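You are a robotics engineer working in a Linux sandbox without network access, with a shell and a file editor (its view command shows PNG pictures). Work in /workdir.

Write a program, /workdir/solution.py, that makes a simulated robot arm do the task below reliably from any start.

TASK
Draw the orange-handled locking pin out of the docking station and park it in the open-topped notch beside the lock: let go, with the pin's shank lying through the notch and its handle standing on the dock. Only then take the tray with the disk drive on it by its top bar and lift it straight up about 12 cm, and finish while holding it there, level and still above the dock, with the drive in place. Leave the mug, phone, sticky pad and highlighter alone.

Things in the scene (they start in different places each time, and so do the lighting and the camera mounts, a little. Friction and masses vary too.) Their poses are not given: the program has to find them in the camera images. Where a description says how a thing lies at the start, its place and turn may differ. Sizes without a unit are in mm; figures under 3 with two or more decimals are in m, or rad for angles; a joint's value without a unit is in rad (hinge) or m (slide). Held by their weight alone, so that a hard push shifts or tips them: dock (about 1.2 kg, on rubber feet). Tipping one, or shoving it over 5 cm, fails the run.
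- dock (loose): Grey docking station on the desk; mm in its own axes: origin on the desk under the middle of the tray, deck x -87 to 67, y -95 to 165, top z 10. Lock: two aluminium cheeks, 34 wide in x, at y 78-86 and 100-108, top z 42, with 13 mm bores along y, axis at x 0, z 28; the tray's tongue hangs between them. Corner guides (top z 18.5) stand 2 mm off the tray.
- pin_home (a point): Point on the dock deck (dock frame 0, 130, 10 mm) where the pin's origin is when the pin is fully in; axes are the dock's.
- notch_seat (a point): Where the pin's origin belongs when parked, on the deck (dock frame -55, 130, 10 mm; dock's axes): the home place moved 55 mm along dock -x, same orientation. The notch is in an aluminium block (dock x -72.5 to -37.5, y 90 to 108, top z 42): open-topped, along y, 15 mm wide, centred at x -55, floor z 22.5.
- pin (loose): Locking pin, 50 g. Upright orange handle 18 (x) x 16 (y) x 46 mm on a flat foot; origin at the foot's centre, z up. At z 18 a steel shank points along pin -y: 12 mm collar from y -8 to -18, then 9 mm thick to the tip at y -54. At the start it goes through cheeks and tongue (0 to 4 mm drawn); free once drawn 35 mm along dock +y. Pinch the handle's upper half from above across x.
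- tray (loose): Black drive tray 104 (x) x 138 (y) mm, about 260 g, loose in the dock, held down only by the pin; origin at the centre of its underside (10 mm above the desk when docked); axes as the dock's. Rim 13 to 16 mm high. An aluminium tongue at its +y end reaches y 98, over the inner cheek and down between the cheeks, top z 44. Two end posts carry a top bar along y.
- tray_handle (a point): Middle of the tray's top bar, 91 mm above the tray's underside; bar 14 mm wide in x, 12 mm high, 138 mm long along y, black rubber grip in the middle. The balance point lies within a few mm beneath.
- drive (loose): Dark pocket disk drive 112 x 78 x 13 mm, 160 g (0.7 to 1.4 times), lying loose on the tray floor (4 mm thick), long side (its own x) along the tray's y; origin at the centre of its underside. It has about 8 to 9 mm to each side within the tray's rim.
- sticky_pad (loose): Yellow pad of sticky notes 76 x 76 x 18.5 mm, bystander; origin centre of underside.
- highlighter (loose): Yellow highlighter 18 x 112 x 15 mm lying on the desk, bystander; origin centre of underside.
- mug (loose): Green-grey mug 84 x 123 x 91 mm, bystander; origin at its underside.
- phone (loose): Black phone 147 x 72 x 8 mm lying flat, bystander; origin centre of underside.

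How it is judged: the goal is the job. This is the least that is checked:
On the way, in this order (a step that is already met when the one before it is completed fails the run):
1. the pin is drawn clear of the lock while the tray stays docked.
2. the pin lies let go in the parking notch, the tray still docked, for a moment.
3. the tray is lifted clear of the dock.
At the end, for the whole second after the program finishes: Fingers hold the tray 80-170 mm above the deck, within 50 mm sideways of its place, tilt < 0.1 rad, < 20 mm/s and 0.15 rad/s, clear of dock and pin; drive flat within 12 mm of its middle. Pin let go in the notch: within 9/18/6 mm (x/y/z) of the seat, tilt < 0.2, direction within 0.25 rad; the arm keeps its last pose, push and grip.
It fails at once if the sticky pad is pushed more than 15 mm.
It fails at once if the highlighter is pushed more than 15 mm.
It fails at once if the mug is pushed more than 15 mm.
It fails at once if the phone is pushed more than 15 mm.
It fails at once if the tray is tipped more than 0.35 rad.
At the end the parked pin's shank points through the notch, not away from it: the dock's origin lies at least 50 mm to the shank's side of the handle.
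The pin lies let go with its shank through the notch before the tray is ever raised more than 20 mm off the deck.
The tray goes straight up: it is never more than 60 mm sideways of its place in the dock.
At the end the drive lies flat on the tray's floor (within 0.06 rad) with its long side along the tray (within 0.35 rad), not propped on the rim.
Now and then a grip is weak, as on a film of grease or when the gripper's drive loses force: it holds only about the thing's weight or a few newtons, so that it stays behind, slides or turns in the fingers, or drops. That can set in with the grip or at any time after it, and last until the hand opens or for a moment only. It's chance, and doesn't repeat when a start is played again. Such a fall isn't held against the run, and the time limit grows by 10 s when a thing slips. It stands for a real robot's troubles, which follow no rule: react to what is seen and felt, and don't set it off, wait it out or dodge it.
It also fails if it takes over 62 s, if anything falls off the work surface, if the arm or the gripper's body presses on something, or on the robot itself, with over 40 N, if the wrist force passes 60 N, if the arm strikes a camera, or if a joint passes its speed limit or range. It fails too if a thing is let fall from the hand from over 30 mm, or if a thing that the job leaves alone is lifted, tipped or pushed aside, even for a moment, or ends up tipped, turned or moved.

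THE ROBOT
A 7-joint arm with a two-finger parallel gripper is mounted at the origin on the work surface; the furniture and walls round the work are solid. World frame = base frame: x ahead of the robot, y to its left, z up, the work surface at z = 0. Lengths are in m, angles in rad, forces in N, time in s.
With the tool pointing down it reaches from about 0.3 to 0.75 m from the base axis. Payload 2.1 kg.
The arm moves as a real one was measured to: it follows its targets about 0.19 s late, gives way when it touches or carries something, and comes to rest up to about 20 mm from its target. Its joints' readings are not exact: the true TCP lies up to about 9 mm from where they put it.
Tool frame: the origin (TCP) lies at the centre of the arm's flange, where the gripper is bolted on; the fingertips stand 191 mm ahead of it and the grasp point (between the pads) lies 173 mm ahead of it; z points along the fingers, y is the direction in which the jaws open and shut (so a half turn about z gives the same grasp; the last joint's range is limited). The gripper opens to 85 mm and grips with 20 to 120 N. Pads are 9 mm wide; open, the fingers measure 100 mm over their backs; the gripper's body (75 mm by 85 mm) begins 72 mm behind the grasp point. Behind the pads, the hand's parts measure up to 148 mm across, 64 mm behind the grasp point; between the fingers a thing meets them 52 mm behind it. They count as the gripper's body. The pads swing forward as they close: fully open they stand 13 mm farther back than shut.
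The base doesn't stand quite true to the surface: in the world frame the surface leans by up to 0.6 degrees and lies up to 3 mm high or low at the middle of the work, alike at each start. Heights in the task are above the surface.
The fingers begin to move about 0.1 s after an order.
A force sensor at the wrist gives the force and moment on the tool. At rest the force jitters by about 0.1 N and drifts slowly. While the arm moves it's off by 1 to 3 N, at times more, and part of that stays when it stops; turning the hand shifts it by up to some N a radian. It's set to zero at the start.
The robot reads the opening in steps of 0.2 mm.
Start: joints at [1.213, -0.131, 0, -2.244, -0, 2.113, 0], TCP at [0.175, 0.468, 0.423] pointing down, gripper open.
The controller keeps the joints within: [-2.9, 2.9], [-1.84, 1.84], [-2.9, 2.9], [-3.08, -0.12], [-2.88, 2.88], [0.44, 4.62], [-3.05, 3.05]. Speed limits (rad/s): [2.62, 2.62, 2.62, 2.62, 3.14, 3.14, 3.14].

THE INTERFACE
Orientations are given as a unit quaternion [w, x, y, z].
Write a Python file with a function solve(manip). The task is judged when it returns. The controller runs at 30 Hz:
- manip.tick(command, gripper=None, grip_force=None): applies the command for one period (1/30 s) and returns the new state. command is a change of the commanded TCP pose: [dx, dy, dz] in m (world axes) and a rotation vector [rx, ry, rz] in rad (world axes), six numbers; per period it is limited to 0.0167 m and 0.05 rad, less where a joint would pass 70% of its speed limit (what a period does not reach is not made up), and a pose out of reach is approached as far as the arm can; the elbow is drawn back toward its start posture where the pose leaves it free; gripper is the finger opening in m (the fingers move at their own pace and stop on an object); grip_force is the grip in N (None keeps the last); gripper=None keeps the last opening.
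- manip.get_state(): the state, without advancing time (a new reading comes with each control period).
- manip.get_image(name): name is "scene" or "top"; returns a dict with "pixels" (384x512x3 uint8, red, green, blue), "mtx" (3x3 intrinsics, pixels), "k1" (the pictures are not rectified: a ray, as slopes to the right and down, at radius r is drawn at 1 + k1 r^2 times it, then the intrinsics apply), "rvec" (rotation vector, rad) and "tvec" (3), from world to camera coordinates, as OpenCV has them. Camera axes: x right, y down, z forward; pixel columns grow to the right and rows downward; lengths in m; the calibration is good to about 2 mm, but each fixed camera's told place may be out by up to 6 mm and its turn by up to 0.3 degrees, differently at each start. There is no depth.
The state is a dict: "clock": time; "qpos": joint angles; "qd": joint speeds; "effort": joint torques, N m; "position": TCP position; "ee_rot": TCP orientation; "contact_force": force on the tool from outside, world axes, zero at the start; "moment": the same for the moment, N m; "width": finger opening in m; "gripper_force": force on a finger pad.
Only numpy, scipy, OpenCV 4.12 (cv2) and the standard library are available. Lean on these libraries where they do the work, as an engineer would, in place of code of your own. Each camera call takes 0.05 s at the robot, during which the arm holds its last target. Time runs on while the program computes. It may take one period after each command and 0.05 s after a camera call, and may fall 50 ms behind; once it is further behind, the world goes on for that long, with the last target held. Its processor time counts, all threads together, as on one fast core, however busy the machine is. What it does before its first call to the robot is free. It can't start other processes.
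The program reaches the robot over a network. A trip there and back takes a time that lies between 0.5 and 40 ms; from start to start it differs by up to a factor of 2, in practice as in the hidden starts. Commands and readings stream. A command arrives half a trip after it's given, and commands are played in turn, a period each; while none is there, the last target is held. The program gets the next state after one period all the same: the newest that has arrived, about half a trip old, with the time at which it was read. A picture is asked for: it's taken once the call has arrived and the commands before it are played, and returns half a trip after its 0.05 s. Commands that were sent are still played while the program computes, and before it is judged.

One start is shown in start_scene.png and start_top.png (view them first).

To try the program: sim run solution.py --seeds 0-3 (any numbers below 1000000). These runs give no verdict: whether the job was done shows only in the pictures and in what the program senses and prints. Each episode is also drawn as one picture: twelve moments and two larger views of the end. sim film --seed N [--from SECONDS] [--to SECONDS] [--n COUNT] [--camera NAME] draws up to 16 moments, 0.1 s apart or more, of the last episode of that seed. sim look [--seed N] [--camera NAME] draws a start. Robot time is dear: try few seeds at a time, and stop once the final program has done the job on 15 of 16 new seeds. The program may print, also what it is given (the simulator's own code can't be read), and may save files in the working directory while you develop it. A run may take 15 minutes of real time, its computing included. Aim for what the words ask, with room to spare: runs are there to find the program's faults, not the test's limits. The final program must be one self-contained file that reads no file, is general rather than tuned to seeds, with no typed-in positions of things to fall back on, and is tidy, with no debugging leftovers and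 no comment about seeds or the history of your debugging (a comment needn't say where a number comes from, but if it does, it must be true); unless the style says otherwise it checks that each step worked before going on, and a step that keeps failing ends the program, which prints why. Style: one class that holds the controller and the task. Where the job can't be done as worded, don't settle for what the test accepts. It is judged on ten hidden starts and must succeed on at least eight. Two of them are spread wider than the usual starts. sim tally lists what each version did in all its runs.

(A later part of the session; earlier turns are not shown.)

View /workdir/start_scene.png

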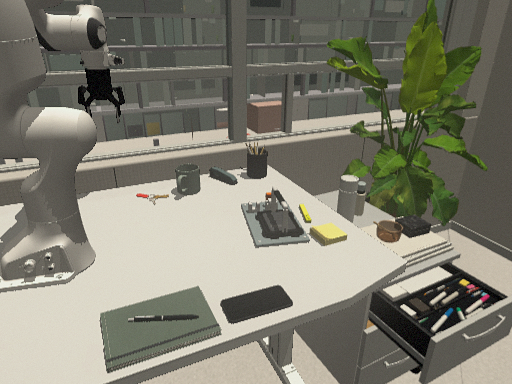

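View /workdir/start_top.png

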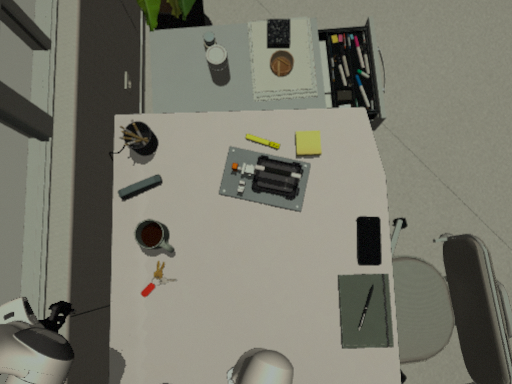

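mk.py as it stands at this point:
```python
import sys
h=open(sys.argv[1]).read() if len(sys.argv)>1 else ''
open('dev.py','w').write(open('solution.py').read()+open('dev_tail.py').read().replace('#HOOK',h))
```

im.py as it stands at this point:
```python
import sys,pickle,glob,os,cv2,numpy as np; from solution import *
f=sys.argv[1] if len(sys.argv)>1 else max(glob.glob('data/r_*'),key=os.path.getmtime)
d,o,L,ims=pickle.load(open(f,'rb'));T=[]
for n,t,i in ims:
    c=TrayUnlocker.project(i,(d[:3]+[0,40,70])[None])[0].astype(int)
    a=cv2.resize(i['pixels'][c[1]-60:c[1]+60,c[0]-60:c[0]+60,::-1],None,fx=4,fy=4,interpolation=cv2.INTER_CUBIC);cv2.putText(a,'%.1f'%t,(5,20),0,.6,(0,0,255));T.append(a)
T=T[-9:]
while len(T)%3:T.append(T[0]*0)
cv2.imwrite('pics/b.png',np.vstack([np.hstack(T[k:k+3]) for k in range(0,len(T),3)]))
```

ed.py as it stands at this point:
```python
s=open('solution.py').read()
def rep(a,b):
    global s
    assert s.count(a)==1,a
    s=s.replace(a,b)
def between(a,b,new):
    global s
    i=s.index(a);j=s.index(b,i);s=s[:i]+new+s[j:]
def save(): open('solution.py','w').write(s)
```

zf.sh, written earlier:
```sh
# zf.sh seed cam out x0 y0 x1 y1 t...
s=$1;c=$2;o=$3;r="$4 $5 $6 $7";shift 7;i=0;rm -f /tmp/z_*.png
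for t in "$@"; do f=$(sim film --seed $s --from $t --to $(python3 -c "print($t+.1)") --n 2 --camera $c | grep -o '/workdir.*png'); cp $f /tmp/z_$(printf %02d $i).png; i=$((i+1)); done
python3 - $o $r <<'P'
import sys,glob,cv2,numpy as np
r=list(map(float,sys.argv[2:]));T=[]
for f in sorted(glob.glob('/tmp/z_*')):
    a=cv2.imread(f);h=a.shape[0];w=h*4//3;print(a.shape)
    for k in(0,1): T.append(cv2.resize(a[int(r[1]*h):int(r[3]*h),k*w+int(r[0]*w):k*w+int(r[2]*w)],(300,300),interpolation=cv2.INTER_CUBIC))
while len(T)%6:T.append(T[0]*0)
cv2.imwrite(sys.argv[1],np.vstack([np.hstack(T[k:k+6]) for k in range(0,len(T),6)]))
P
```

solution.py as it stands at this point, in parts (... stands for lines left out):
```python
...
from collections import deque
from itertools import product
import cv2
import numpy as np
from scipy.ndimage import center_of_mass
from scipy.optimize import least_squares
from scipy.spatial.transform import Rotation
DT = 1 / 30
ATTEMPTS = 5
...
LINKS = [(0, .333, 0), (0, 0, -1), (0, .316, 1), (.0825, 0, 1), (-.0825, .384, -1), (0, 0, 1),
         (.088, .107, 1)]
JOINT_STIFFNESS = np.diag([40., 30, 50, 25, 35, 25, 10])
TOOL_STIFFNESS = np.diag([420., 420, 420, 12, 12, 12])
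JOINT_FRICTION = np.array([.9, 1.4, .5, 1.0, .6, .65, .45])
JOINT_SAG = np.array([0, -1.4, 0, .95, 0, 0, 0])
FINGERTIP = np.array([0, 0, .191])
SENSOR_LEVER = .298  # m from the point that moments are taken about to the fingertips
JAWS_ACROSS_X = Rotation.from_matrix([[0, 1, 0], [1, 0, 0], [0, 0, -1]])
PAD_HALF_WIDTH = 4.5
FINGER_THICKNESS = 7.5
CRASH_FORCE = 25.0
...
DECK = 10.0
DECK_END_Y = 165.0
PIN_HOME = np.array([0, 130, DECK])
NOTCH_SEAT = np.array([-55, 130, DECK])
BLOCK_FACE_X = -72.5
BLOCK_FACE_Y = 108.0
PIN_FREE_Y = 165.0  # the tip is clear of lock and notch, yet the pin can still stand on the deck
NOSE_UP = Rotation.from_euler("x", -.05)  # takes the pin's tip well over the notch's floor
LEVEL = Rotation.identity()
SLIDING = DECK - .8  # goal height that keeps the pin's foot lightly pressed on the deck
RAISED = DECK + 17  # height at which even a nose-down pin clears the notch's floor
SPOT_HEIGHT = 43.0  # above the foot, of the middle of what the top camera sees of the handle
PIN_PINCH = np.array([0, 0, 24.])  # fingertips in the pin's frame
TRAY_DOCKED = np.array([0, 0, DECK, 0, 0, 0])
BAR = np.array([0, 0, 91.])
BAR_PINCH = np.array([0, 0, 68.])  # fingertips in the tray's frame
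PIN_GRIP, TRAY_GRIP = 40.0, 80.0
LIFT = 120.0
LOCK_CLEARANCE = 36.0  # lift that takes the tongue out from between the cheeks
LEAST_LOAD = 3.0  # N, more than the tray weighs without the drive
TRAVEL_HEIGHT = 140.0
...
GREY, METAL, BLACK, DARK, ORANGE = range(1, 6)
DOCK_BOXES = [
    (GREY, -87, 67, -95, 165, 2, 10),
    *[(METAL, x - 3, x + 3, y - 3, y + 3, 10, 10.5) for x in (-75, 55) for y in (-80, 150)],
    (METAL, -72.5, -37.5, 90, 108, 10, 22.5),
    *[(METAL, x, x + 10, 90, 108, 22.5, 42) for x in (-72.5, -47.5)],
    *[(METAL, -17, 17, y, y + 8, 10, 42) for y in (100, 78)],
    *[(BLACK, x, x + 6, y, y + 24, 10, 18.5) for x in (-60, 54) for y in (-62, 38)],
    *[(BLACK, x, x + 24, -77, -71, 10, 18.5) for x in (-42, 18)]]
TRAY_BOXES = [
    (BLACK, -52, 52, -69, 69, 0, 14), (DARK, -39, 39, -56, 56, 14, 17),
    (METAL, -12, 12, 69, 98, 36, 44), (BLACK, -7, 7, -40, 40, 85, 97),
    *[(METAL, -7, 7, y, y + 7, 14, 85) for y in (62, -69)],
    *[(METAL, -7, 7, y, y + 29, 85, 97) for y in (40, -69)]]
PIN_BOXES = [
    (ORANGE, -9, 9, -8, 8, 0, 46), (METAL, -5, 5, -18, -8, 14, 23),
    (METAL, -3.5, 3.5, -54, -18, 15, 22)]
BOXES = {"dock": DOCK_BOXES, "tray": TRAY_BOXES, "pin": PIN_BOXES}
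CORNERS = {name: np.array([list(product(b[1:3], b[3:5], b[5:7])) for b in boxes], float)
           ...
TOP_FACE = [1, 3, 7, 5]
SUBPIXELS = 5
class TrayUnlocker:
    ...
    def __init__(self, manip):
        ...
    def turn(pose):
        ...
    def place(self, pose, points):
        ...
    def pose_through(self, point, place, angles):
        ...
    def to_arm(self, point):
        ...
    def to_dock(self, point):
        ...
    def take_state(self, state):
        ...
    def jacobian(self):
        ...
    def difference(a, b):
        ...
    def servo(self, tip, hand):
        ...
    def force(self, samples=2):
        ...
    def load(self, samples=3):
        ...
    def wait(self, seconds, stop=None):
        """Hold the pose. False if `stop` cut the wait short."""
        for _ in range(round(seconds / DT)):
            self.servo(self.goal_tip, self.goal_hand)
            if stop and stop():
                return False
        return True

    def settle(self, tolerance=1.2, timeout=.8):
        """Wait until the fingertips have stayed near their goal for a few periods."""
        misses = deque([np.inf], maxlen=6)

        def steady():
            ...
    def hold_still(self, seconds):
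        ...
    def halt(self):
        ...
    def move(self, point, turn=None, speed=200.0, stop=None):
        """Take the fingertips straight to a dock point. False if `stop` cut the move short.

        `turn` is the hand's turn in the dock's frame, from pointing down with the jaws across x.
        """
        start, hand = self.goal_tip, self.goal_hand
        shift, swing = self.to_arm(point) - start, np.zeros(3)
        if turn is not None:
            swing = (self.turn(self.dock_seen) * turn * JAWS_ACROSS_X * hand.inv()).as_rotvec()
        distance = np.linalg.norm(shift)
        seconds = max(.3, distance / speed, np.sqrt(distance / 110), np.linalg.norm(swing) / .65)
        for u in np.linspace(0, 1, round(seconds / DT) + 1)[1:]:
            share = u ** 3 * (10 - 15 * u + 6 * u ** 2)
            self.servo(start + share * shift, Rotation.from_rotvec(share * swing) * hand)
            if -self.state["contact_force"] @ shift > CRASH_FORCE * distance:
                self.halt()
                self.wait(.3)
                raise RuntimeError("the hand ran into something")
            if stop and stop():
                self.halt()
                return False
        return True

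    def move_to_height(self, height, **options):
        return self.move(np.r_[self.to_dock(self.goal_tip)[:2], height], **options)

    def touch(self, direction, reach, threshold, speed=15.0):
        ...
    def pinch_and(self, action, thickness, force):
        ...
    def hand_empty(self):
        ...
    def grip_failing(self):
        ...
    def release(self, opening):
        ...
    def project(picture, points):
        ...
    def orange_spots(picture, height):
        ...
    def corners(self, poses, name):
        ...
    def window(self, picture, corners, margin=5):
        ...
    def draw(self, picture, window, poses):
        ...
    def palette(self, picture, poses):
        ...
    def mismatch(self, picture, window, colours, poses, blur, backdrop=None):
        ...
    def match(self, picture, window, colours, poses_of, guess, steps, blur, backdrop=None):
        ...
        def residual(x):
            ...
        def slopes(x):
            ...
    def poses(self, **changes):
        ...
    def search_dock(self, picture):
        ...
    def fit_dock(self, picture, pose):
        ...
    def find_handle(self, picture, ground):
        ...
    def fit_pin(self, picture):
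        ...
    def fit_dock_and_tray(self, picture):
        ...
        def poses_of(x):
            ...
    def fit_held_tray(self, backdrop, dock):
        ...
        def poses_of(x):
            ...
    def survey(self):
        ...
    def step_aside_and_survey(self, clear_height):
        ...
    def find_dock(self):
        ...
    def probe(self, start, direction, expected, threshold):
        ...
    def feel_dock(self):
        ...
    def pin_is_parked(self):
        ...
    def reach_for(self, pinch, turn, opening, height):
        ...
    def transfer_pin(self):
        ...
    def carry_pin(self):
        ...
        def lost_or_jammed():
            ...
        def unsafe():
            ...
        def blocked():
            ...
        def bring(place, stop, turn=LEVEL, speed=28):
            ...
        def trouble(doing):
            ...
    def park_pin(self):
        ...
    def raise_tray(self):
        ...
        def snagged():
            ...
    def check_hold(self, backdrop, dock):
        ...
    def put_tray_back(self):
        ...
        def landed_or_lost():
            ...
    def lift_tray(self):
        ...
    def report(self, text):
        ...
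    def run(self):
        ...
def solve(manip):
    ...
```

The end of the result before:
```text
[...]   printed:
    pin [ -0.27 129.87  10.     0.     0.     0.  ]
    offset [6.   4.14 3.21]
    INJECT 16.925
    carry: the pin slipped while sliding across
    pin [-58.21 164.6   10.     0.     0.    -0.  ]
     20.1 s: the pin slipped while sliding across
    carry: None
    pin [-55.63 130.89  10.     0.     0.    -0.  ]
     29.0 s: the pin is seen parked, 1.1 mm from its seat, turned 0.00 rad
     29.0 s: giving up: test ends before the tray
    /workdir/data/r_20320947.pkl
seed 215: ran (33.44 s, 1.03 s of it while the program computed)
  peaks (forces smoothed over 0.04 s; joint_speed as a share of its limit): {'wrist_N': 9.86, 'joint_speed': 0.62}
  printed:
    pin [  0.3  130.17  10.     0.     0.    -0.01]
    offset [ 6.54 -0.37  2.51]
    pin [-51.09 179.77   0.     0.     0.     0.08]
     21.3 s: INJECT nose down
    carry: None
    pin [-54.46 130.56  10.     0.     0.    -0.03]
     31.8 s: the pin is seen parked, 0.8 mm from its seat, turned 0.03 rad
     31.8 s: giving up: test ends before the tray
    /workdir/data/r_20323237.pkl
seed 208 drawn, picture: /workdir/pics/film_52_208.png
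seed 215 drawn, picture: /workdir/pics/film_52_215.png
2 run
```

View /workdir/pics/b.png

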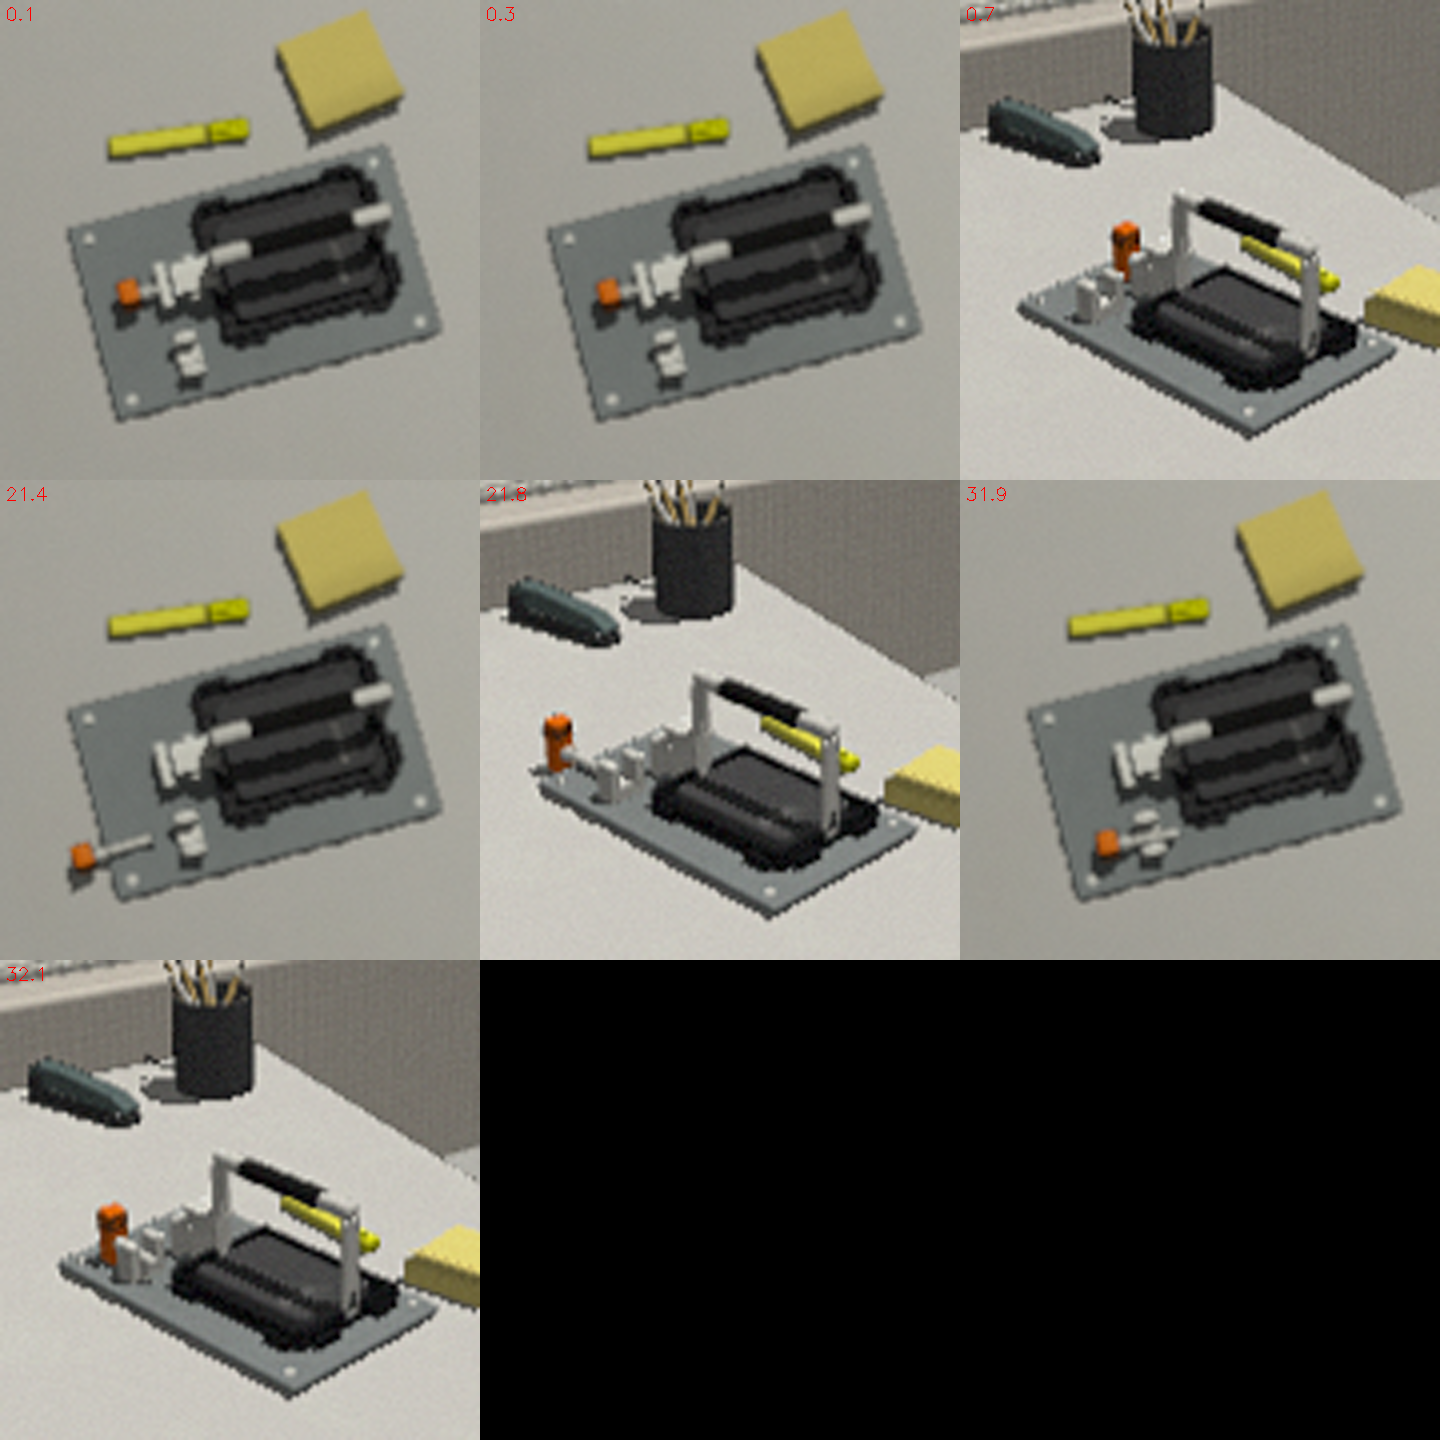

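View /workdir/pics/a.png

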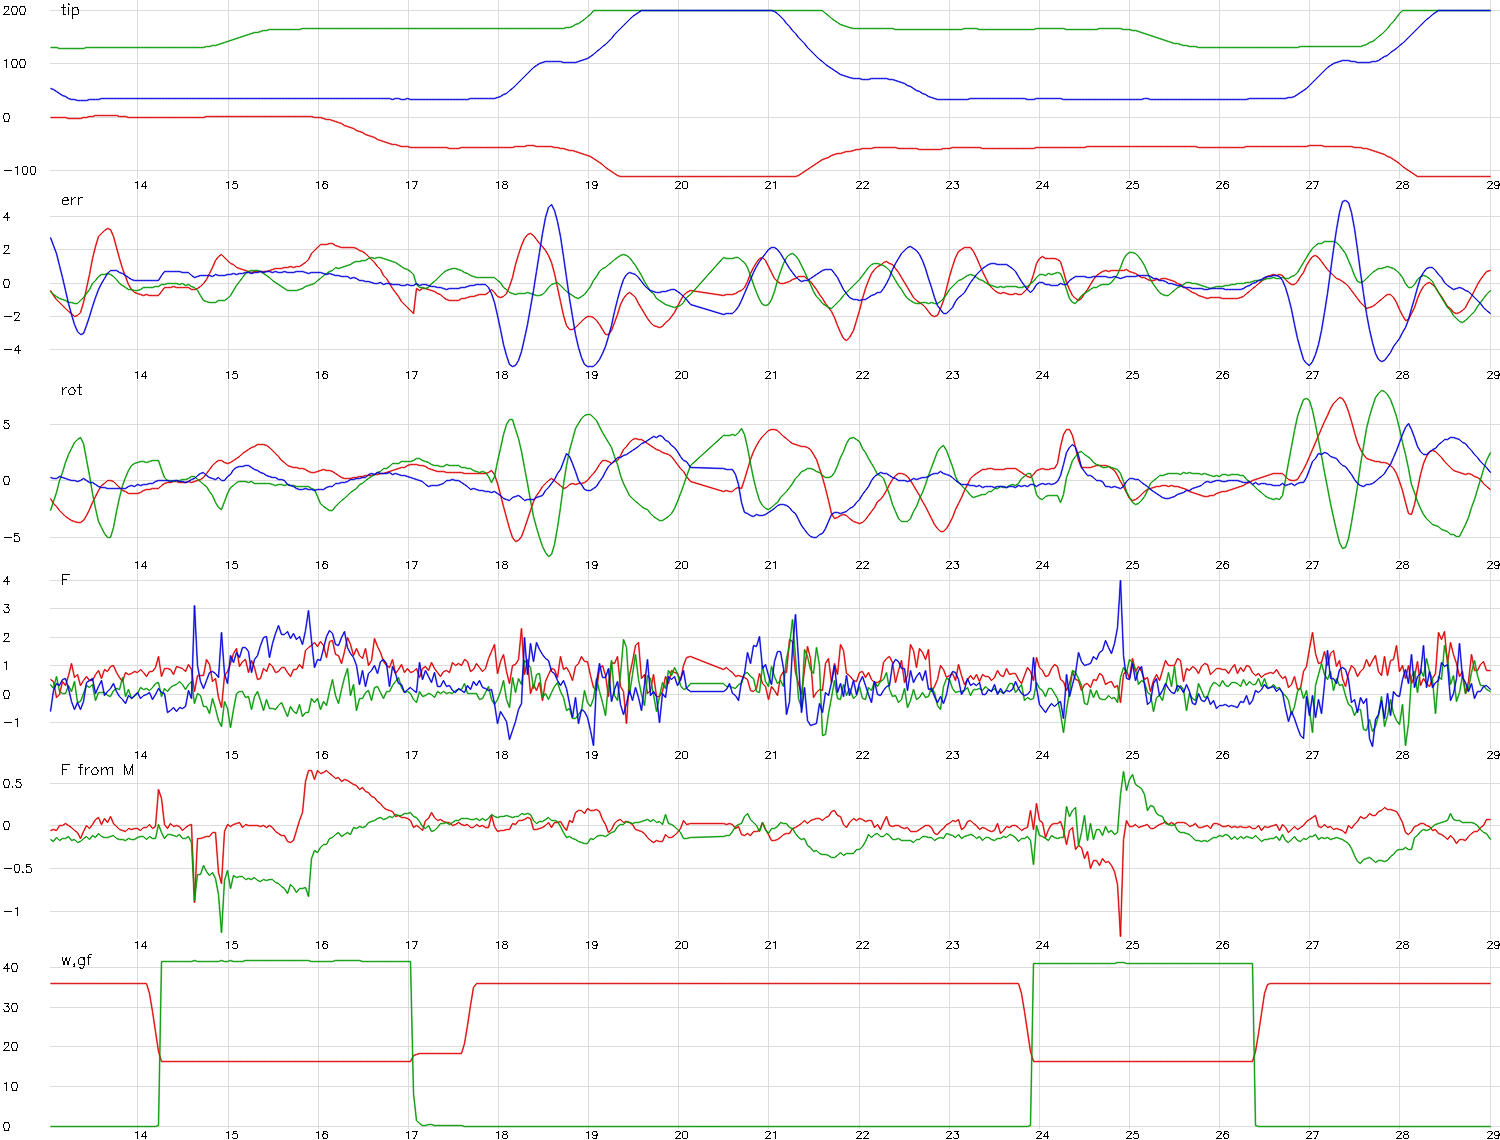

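```bash
cd /workdir; sed -i 's/(-55,165,14)/(-27,165,14)/; s/(-55,170,15),R,5/(-27,163,15),R,7/; s/(-55,170,12.3)/(-27,163,12.5)/' h5.txt; python3 mk.py h5.txt; sim run dev.py --seeds 215 | tee o.txt; python3 im.py
```

View /workdir/pics/b.png

```text
seed 215: ran (36.02 s, 1.01 s of it while the program computed)
  peaks (forces smoothed over 0.04 s; joint_speed as a share of its limit): {'wrist_N': 9.86, 'joint_speed': 0.43}
  printed:
    pin [  0.36 130.17  10.     0.     0.    -0.01]
    offset [ 6.51 -0.31  2.5 ]
    pin [-25.03 151.99  10.     0.     0.     0.01]
     21.9 s: INJECT nose down
     28.2 s: the pin's tip meets the block: trying higher up
    carry: None
    pin [-53.29 135.03  10.     0.     0.     0.07]
     34.3 s: the pin is seen parked, 5.3 mm from its seat, turned 0.07 rad
     34.3 s: giving up: test ends before the tray
    /workdir/data/r_20384180.pkl
seed 215 drawn, picture: /workdir/pics/film_53_215.png
1 run
```

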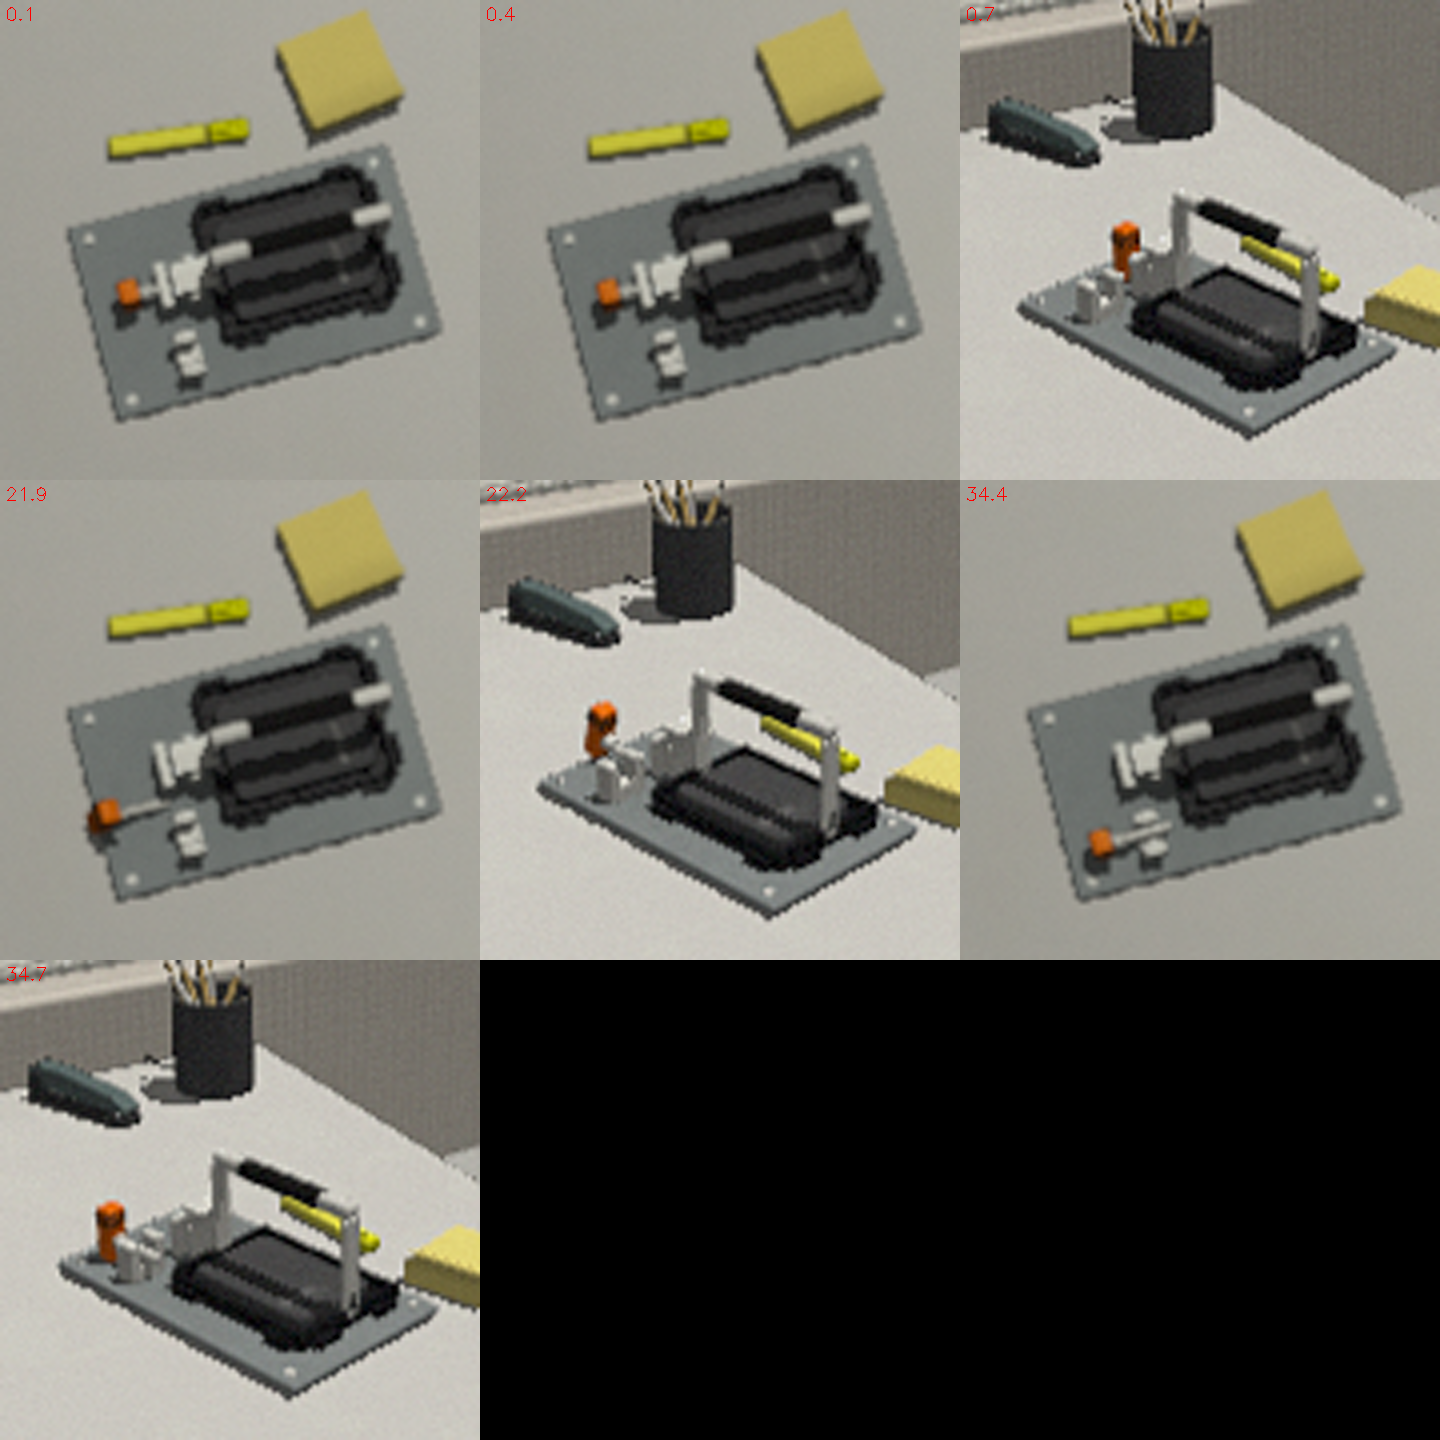

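```bash
cd /workdir; awk 'length>100' solution.py; for w in $(grep -oE '^[A-Z_]+|def [a-z_]+' solution.py | sed 's/def //' | sort -u); do [ $(grep -cw $w solution.py) -lt 2 ] && echo unused $w; done; sed -n 1,75p solution.py; sim run solution.py --seeds 300-307 | tee f1.txt | grep -v drawn,
```

```text
unused L
unused __init__
"""Draw the dock's locking pin, park it in the notch, then lift the drive tray and hold it.

The top camera finds the dock to about a centimetre, and three light touches then place it in
the arm's own coordinates. Each transfer is guarded by force and grip readings and checked in a
picture; after a slip the thing is set down, found again and taken anew.

Lengths are in mm, except inside the servo, which works in m. A pose is (x, y, z, rx, ry, rz),
with turns about the fixed x, y and z axes in that order.
"""
from collections import deque
from itertools import product

import cv2
import numpy as np
from scipy.ndimage import center_of_mass
from scipy.optimize import least_squares
from scipy.spatial.transform import Rotation

DT = 1 / 30
ATTEMPTS = 5

# Arm: modified DH rows (a, d, sin alpha), and the impedance and friction that the servo offsets.
LINKS = [(0, .333, 0), (0, 0, -1), (0, .316, 1), (.0825, 0, 1), (-.0825, .384, -1), (0, 0, 1),
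         (.088, .107, 1)]
JOINT_STIFFNESS = np.diag([40., 30, 50, 25, 35, 25, 10])
TOOL_STIFFNESS = np.diag([420., 420, 420, 12, 12, 12])
JOINT_FRICTION = np.array([.9, 1.4, .5, 1.0, .6, .65, .45])
JOINT_SAG = np.array([0, -1.4, 0, .95, 0, 0, 0])
FINGERTIP = np.array([0, 0, .191])
SENSOR_LEVER = .298  # m from the point that moments are taken about to the fingertips
JAWS_ACROSS_X = Rotation.from_matrix([[0, 1, 0], [1, 0, 0], [0, 0, -1]])
PAD_HALF_WIDTH = 4.5
FINGER_THICKNESS = 7.5
CRASH_FORCE = 25.0

# Task geometry, in the dock's axes or the thing's own.
DECK = 10.0
DECK_END_Y = 165.0
PIN_HOME = np.array([0, 130, DECK])
NOTCH_SEAT = np.array([-55, 130, DECK])
BLOCK_FACE_X = -72.5
BLOCK_FACE_Y = 108.0
PIN_FREE_Y = 165.0  # the tip is clear of lock and notch, yet the pin can still stand on the deck
NOSE_UP = Rotation.from_euler("x", -.05)  # takes the pin's tip well over the notch's floor
LEVEL = Rotation.identity()
SLIDING = DECK - .8  # goal height that keeps the pin's foot lightly pressed on the deck
RAISED = DECK + 17  # height at which even a nose-down pin clears the notch's floor
SPOT_HEIGHT = 43.0  # above the foot, of the middle of what the top camera sees of the handle
PIN_PINCH = np.array([0, 0, 24.])  # fingertips in the pin's frame
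TRAY_DOCKED = np.array([0, 0, DECK, 0, 0, 0])
BAR = np.array([0, 0, 91.])
BAR_PINCH = np.array([0, 0, 68.])  # fingertips in the tray's frame
PIN_GRIP, TRAY_GRIP = 40.0, 80.0
LIFT = 120.0
LOCK_CLEARANCE = 36.0  # lift that takes the tongue out from between the cheeks
LEAST_LOAD = 3.0  # N, more than the tray weighs without the drive
TRAVEL_HEIGHT = 140.0

# Box models for matching pictures: (material, x0, x1, y0, y1, z0, z1).
GREY, METAL, BLACK, DARK, ORANGE = range(1, 6)
DOCK_BOXES = [
    (GREY, -87, 67, -95, 165, 2, 10),
    *[(METAL, x - 3, x + 3, y - 3, y + 3, 10, 10.5) for x in (-75, 55) for y in (-80, 150)],
    (METAL, -72.5, -37.5, 90, 108, 10, 22.5),
    *[(METAL, x, x + 10, 90, 108, 22.5, 42) for x in (-72.5, -47.5)],
    *[(METAL, -17, 17, y, y + 8, 10, 42) for y in (100, 78)],
    *[(BLACK, x, x + 6, y, y + 24, 10, 18.5) for x in (-60, 54) for y in (-62, 38)],
    *[(BLACK, x, x + 24, -77, -71, 10, 18.5) for x in (-42, 18)]]
TRAY_BOXES = [
    (BLACK, -52, 52, -69, 69, 0, 14), (DARK, -39, 39, -56, 56, 14, 17),
    (METAL, -12, 12, 69, 98, 36, 44), (BLACK, -7, 7, -40, 40, 85, 97),
    *[(METAL, -7, 7, y, y + 7, 14, 85) for y in (62, -69)],
    *[(METAL, -7, 7, y, y + 29, 85, 97) for y in (40, -69)]]
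PIN_BOXES = [
    (ORANGE, -9, 9, -8, 8, 0, 46), (METAL, -5, 5, -18, -8, 14, 23),
seed 300: ran (32.97 s, 0.55 s of it while the program computed)
  peaks (forces smoothed over 0.04 s; joint_speed as a share of its limit): {'wrist_N': 10.62, 'joint_speed': 0.31}
  printed:
     22.2 s: the pin is seen parked, 0.3 mm from its seat, turned 0.04 rad
     31.7 s: the tray weighs 4.3 N and is seen 118 mm up, tilted 0.00 rad
     31.7 s: done: holding the tray above the dock
seed 301: ran (33.41 s, 0.89 s of it while the program computed)
  peaks (forces smoothed over 0.04 s; joint_speed as a share of its limit): {'wrist_N': 12.92, 'joint_speed': 0.43}
  printed:
     23.1 s: the pin is seen parked, 1.6 mm from its seat, turned 0.05 rad
     32.1 s: the tray weighs 4.1 N and is seen 121 mm up, tilted 0.00 rad
     32.1 s: done: holding the tray above the dock
seed 302: ran (32.31 s, 0.66 s of it while the program computed)
  peaks (forces smoothed over 0.04 s; joint_speed as a share of its limit): {'wrist_N': 8.54, 'joint_speed': 0.38}
  printed:
     22.0 s: the pin is seen parked, 1.0 mm from its seat, turned 0.06 rad
     31.0 s: the tray weighs 5.1 N and is seen 120 mm up, tilted 0.00 rad
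     31.0 s: done: holding the tray above the dock
seed 303: ran (32.34 s, 0.66 s of it while the program computed)
  peaks (forces smoothed over 0.04 s; joint_speed as a share of its limit): {'wrist_N': 6.97, 'joint_speed': 0.35}
  printed:
     22.0 s: the pin is seen parked, 1.3 mm from its seat, turned 0.05 rad
     31.0 s: the tray weighs 4.8 N and is seen 120 mm up, tilted 0.01 rad
     31.0 s: done: holding the tray above the dock
seed 304: ran (29.27 s, 0.46 s of it while the program computed)
  peaks (forces smoothed over 0.04 s; joint_speed as a share of its limit): {'wrist_N': 16.81, 'joint_speed': 0.39}
  printed:
     22.4 s: the pin is seen parked, 1.3 mm from its seat, turned 0.02 rad
     28.0 s: giving up: the hand ran into something
seed 305: ran (34.25 s, 0.6 s of it while the program computed)
  peaks (forces smoothed over 0.04 s; joint_speed as a share of its limit): {'wrist_N': 10.01, 'joint_speed': 0.36}
  printed:
     14.7 s: the grip is weak: gripping again
     22.9 s: the pin is seen parked, 0.5 mm from its seat, turned 0.01 rad
     27.4 s: the grip is weak: gripping again
     32.9 s: the tray weighs 3.7 N and is seen 122 mm up, tilted 0.00 rad
     32.9 s: done: holding the tray above the dock
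seed 306: ran (32.37 s, 0.76 s of it while the program computed)
  peaks (forces smoothed over 0.04 s; joint_speed as a share of its limit): {'wrist_N': 9.83, 'joint_speed': 0.35}
  printed:
     21.8 s: the pin is seen parked, 0.9 mm from its seat, turned 0.05 rad
     31.1 s: the tray weighs 4.2 N and is seen 119 mm up, tilted 0.00 rad
     31.1 s: done: holding the tray above the dock
seed 307: ran (32.79 s, 0.48 s of it while the program computed)
  peaks (forces smoothed over 0.04 s; joint_speed as a share of its limit): {'wrist_N': 9.78, 'joint_speed': 0.38}
  printed:
     22.7 s: the pin is seen parked, 1.3 mm from its seat, turned 0.01 rad
     31.5 s: the tray weighs 4.5 N and is seen 120 mm up, tilted 0.00 rad
     31.5 s: done: holding the tray above the dock
8 run
```

```bash
cd /workdir; bash zf.sh 304 scene pics/a.png .39 .36 .63 .68 27.2 27.4 27.6 27.8 28.0 28.9 |tail -1
```

View /workdir/pics/a.png

```text
(450, 1200, 3)
```

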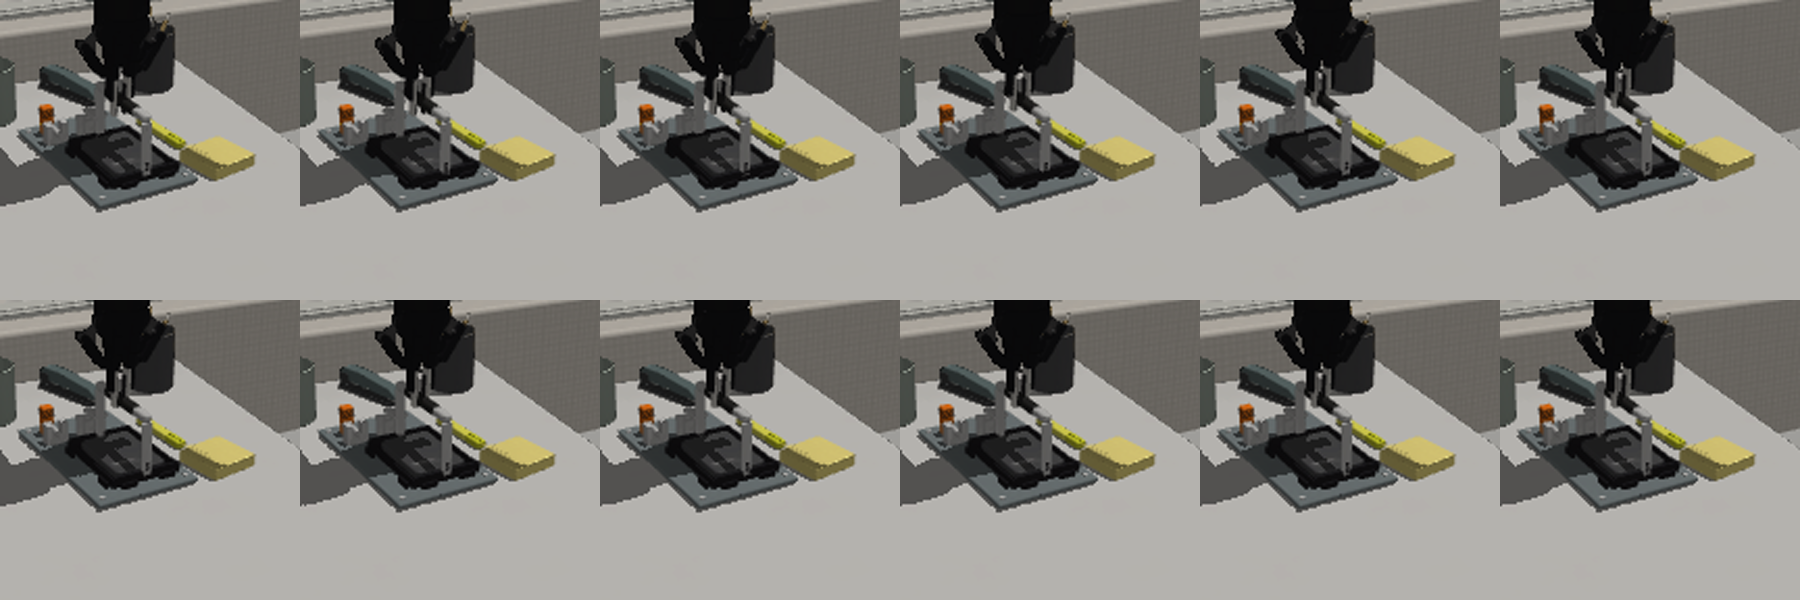

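```bash
cd /workdir; cat > e11.py <<'E'
from ed import *
rep('''            if -self.state["contact_force"] @ shift > CRASH_FORCE * distance:
                self.halt()
                self.wait(.3)
                raise RuntimeError("the hand ran into something")
            if stop and stop():
                self.halt()
                return False
''','''            if stop and stop():
                self.halt()
                return False
            lasting_force = np.median(list(self.wrenches)[-3:], axis=0)[:3]
            if -lasting_force @ shift > CRASH_FORCE * distance:
                self.halt()
                self.wait(.3)
                raise RuntimeError("the hand ran into something")
''')
save()
E
python3 e11.py; sim run solution.py --seeds 400-407 | tee f1.txt | grep -v 'drawn,\|printed'
```

```text
seed 400: ran (32.34 s, 0.62 s of it while the program computed)
  peaks (forces smoothed over 0.04 s; joint_speed as a share of its limit): {'wrist_N': 8.15, 'joint_speed': 0.36}
     22.1 s: the pin is seen parked, 2.1 mm from its seat, turned 0.01 rad
     31.0 s: the tray weighs 5.2 N and is seen 119 mm up, tilted 0.00 rad
     31.0 s: done: holding the tray above the dock
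seed 401: ran (32.97 s, 0.71 s of it while the program computed)
  peaks (forces smoothed over 0.04 s; joint_speed as a share of its limit): {'wrist_N': 9.52, 'joint_speed': 0.45}
     22.7 s: the pin is seen parked, 1.7 mm from its seat, turned 0.01 rad
     31.6 s: the tray weighs 4.6 N and is seen 121 mm up, tilted 0.00 rad
     31.6 s: done: holding the tray above the dock
seed 402: ran (32.52 s, 0.61 s of it while the program computed)
  peaks (forces smoothed over 0.04 s; joint_speed as a share of its limit): {'wrist_N': 9.08, 'joint_speed': 0.29}
     21.8 s: the pin is seen parked, 0.4 mm from its seat, turned 0.02 rad
     31.2 s: the tray weighs 3.9 N and is seen 119 mm up, tilted 0.01 rad
     31.2 s: done: holding the tray above the dock
seed 403: ran (32.09 s, 0.71 s of it while the program computed)
  peaks (forces smoothed over 0.04 s; joint_speed as a share of its limit): {'wrist_N': 9.13, 'joint_speed': 0.46}
     21.9 s: the pin is seen parked, 0.3 mm from its seat, turned 0.02 rad
     30.8 s: the tray weighs 5.4 N and is seen 120 mm up, tilted 0.00 rad
     30.8 s: done: holding the tray above the dock
seed 404: ran (32.76 s, 0.59 s of it while the program computed)
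  peaks (forces smoothed over 0.04 s; joint_speed as a share of its limit): {'wrist_N': 9.14, 'joint_speed': 0.37}
     22.4 s: the pin is seen parked, 1.2 mm from its seat, turned 0.05 rad
     31.4 s: the tray weighs 5.1 N and is seen 119 mm up, tilted 0.01 rad
     31.4 s: done: holding the tray above the dock
seed 405: ran (32.77 s, 0.68 s of it while the program computed)
  peaks (forces smoothed over 0.04 s; joint_speed as a share of its limit): {'wrist_N': 9.95, 'joint_speed': 0.43}
     22.6 s: the pin is seen parked, 1.1 mm from its seat, turned 0.03 rad
     31.4 s: the tray weighs 4.1 N and is seen 120 mm up, tilted 0.00 rad
     31.4 s: done: holding the tray above the dock
seed 406: ran (33.35 s, 0.56 s of it while the program computed)
  peaks (forces smoothed over 0.04 s; joint_speed as a share of its limit): {'wrist_N': 10.08, 'joint_speed': 0.39}
     14.5 s: the grip is weak: gripping again
     22.9 s: the pin is seen parked, 0.8 mm from its seat, turned 0.04 rad
     32.0 s: the tray weighs 4.2 N and is seen 120 mm up, tilted 0.00 rad
     32.0 s: done: holding the tray above the dock
seed 407: ran (32.6 s, 0.58 s of it while the program computed)
  peaks (forces smoothed over 0.04 s; joint_speed as a share of its limit): {'wrist_N': 8.78, 'joint_speed': 0.39}
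     22.3 s: the pin is seen parked, 0.8 mm from its seat, turned 0.03 rad
     31.3 s: the tray weighs 4.2 N and is seen 120 mm up, tilted 0.00 rad
     31.3 s: done: holding the tray above the dock
8 run
```

```bash
cd /workdir; sim run solution.py --seeds 408-415 | tee f2.txt | grep -v 'drawn,\|printed'; sim tally | tail -8; python3 - <<'E'
import re,cv2,numpy as np
T=[]
for f in re.findall(r'/workdir/pics/\S+png',open('f1.txt').read()+open('f2.txt').read()):
    a=cv2.resize(cv2.imread(f)[815:995,810:1020],None,fx=2,fy=2,interpolation=cv2.INTER_CUBIC);cv2.putText(a,f[-7:-4],(5,20),0,.6,(0,0,255));T.append(a)
cv2.imwrite('pics/b.png',np.vstack([np.hstack(T[k:k+4]) for k in range(0,16,4)]))
E
```

View /workdir/pics/b.png

```text
seed 408: ran (31.94 s, 0.82 s of it while the program computed)
  peaks (forces smoothed over 0.04 s; joint_speed as a share of its limit): {'wrist_N': 10.3, 'joint_speed': 0.27}
     21.5 s: the pin is seen parked, 0.7 mm from its seat, turned 0.01 rad
     30.6 s: the tray weighs 4.8 N and is seen 120 mm up, tilted 0.00 rad
     30.6 s: done: holding the tray above the dock
seed 409: ran (33.37 s, 0.75 s of it while the program computed)
  peaks (forces smoothed over 0.04 s; joint_speed as a share of its limit): {'wrist_N': 10.72, 'joint_speed': 0.42}
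     23.1 s: the pin is seen parked, 0.9 mm from its seat, turned 0.04 rad
     32.1 s: the tray weighs 5.0 N and is seen 120 mm up, tilted 0.00 rad
     32.1 s: done: holding the tray above the dock
seed 410: ran (32.88 s, 0.56 s of it while the program computed)
  peaks (forces smoothed over 0.04 s; joint_speed as a share of its limit): {'wrist_N': 10.01, 'joint_speed': 0.34}
     22.1 s: the pin is seen parked, 0.9 mm from its seat, turned 0.06 rad
     31.6 s: the tray weighs 4.8 N and is seen 119 mm up, tilted 0.00 rad
     31.6 s: done: holding the tray above the dock
seed 411: ran (33.23 s, 0.47 s of it while the program computed)
  peaks (forces smoothed over 0.04 s; joint_speed as a share of its limit): {'wrist_N': 11.29, 'joint_speed': 0.42}
     23.1 s: the pin is seen parked, 0.9 mm from its seat, turned 0.02 rad
     31.9 s: the tray weighs 4.6 N and is seen 121 mm up, tilted 0.00 rad
     31.9 s: done: holding the tray above the dock
seed 412: ran (33.6 s, 0.68 s of it while the program computed)
  peaks (forces smoothed over 0.04 s; joint_speed as a share of its limit): {'wrist_N': 11.81, 'joint_speed': 0.29}
     23.1 s: the pin is seen parked, 1.2 mm from its seat, turned 0.03 rad
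     32.3 s: the tray weighs 4.1 N and is seen 120 mm up, tilted 0.01 rad
     32.3 s: done: holding the tray above the dock
seed 413: ran (32.07 s, 0.65 s of it while the program computed)
  peaks (forces smoothed over 0.04 s; joint_speed as a share of its limit): {'wrist_N': 8.2, 'joint_speed': 0.28}
     21.7 s: the pin is seen parked, 1.3 mm from its seat, turned 0.00 rad
     30.8 s: the tray weighs 5.1 N and is seen 122 mm up, tilted 0.00 rad
     30.8 s: done: holding the tray above the dock
seed 414: ran (33.91 s, 0.58 s of it while the program computed)
  peaks (forces smoothed over 0.04 s; joint_speed as a share of its limit): {'wrist_N': 9.85, 'joint_speed': 0.38}
     22.4 s: the pin is seen parked, 1.0 mm from its seat, turned 0.05 rad
     27.0 s: the grip is weak: gripping again
     32.6 s: the tray weighs 4.9 N and is seen 121 mm up, tilted 0.01 rad
     32.6 s: done: holding the tray above the dock
seed 415: ran (32.13 s, 0.38 s of it while the program computed)
  peaks (forces smoothed over 0.04 s; joint_speed as a share of its limit): {'wrist_N': 10.1, 'joint_speed': 0.36}
     21.4 s: the pin is seen parked, 1.3 mm from its seat, turned 0.06 rad
     30.8 s: the tray weighs 4.3 N and is seen 119 mm up, tilted 0.00 rad
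     30.8 s: done: holding the tray above the dock
8 run
version 10, dev.py: 1 runs, on seeds 106; peak wrist force 9 N, highest fall 0 mm, largest shift of a thing to be left alone 0 mm
version 11, solution.py: 16 runs, on seeds 200-215; peak wrist force 11 N, highest fall 0 mm, largest shift of a thing to be left alone 0 mm
version 12, dev.py: 2 runs, on seeds 208,215; peak wrist force 10 N, highest fall 0 mm, largest shift of a thing to be left alone 0 mm
version 13, dev.py: 2 runs, on seeds 208,215; peak wrist force 10 N, highest fall 6 mm, largest shift of a thing to be left alone 0 mm
version 14, dev.py: 2 runs, on seeds 208,215; peak wrist force 10 N, highest fall 2 mm, largest shift of a thing to be left alone 0 mm
version 15, dev.py: 1 runs, on seeds 215; peak wrist force 10 N, highest fall 6 mm, largest shift of a thing to be left alone 0 mm
version 16, solution.py: 8 runs, on seeds 300-307; peak wrist force 17 N, highest fall 0 mm, largest shift of a thing to be left alone 0 mm
version 17, solution.py as it stands: 16 runs, on seeds 400-415; peak wrist force 12 N, highest fall 0 mm, largest shift of a thing to be left alone 0 mm
```

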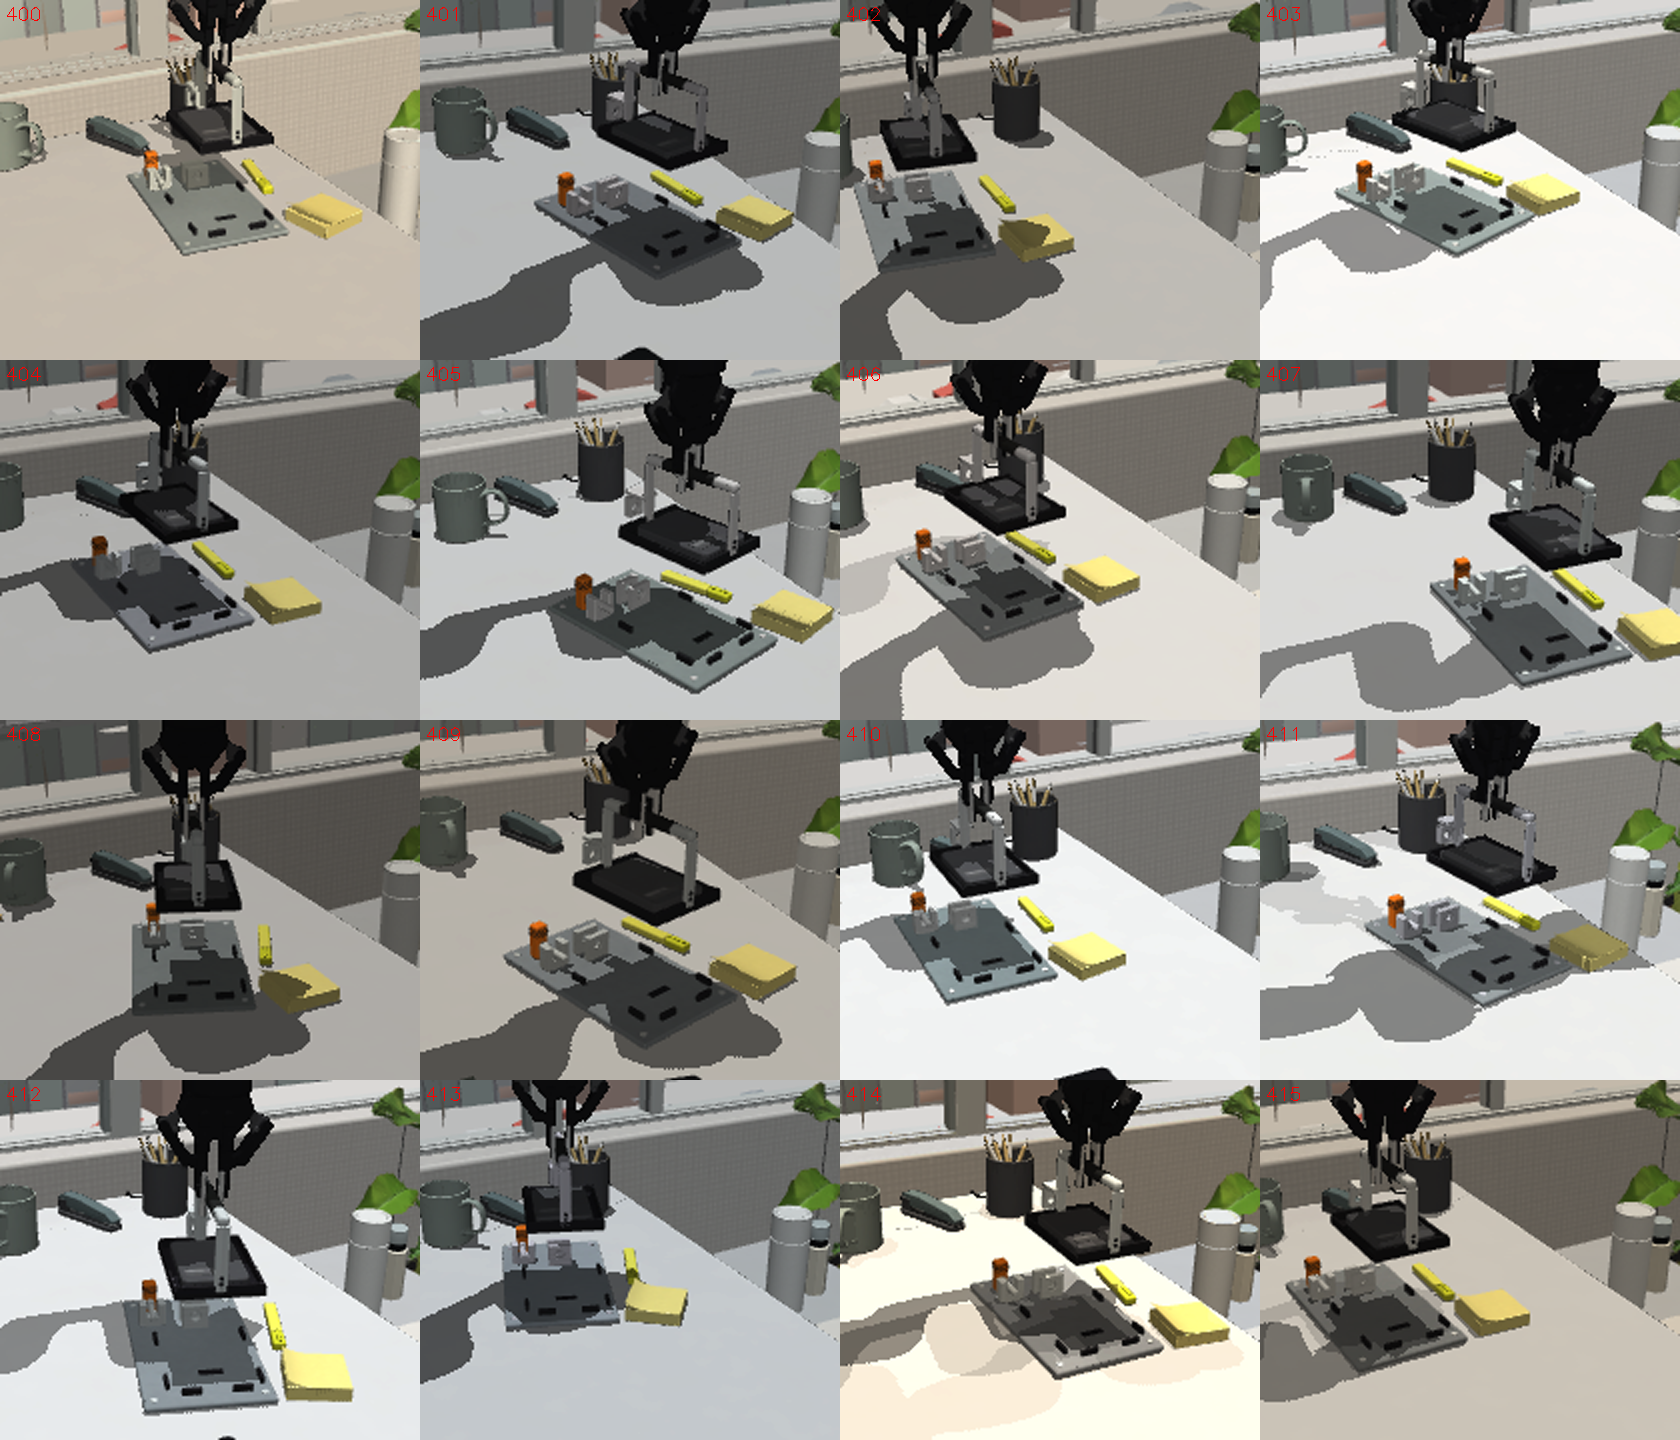

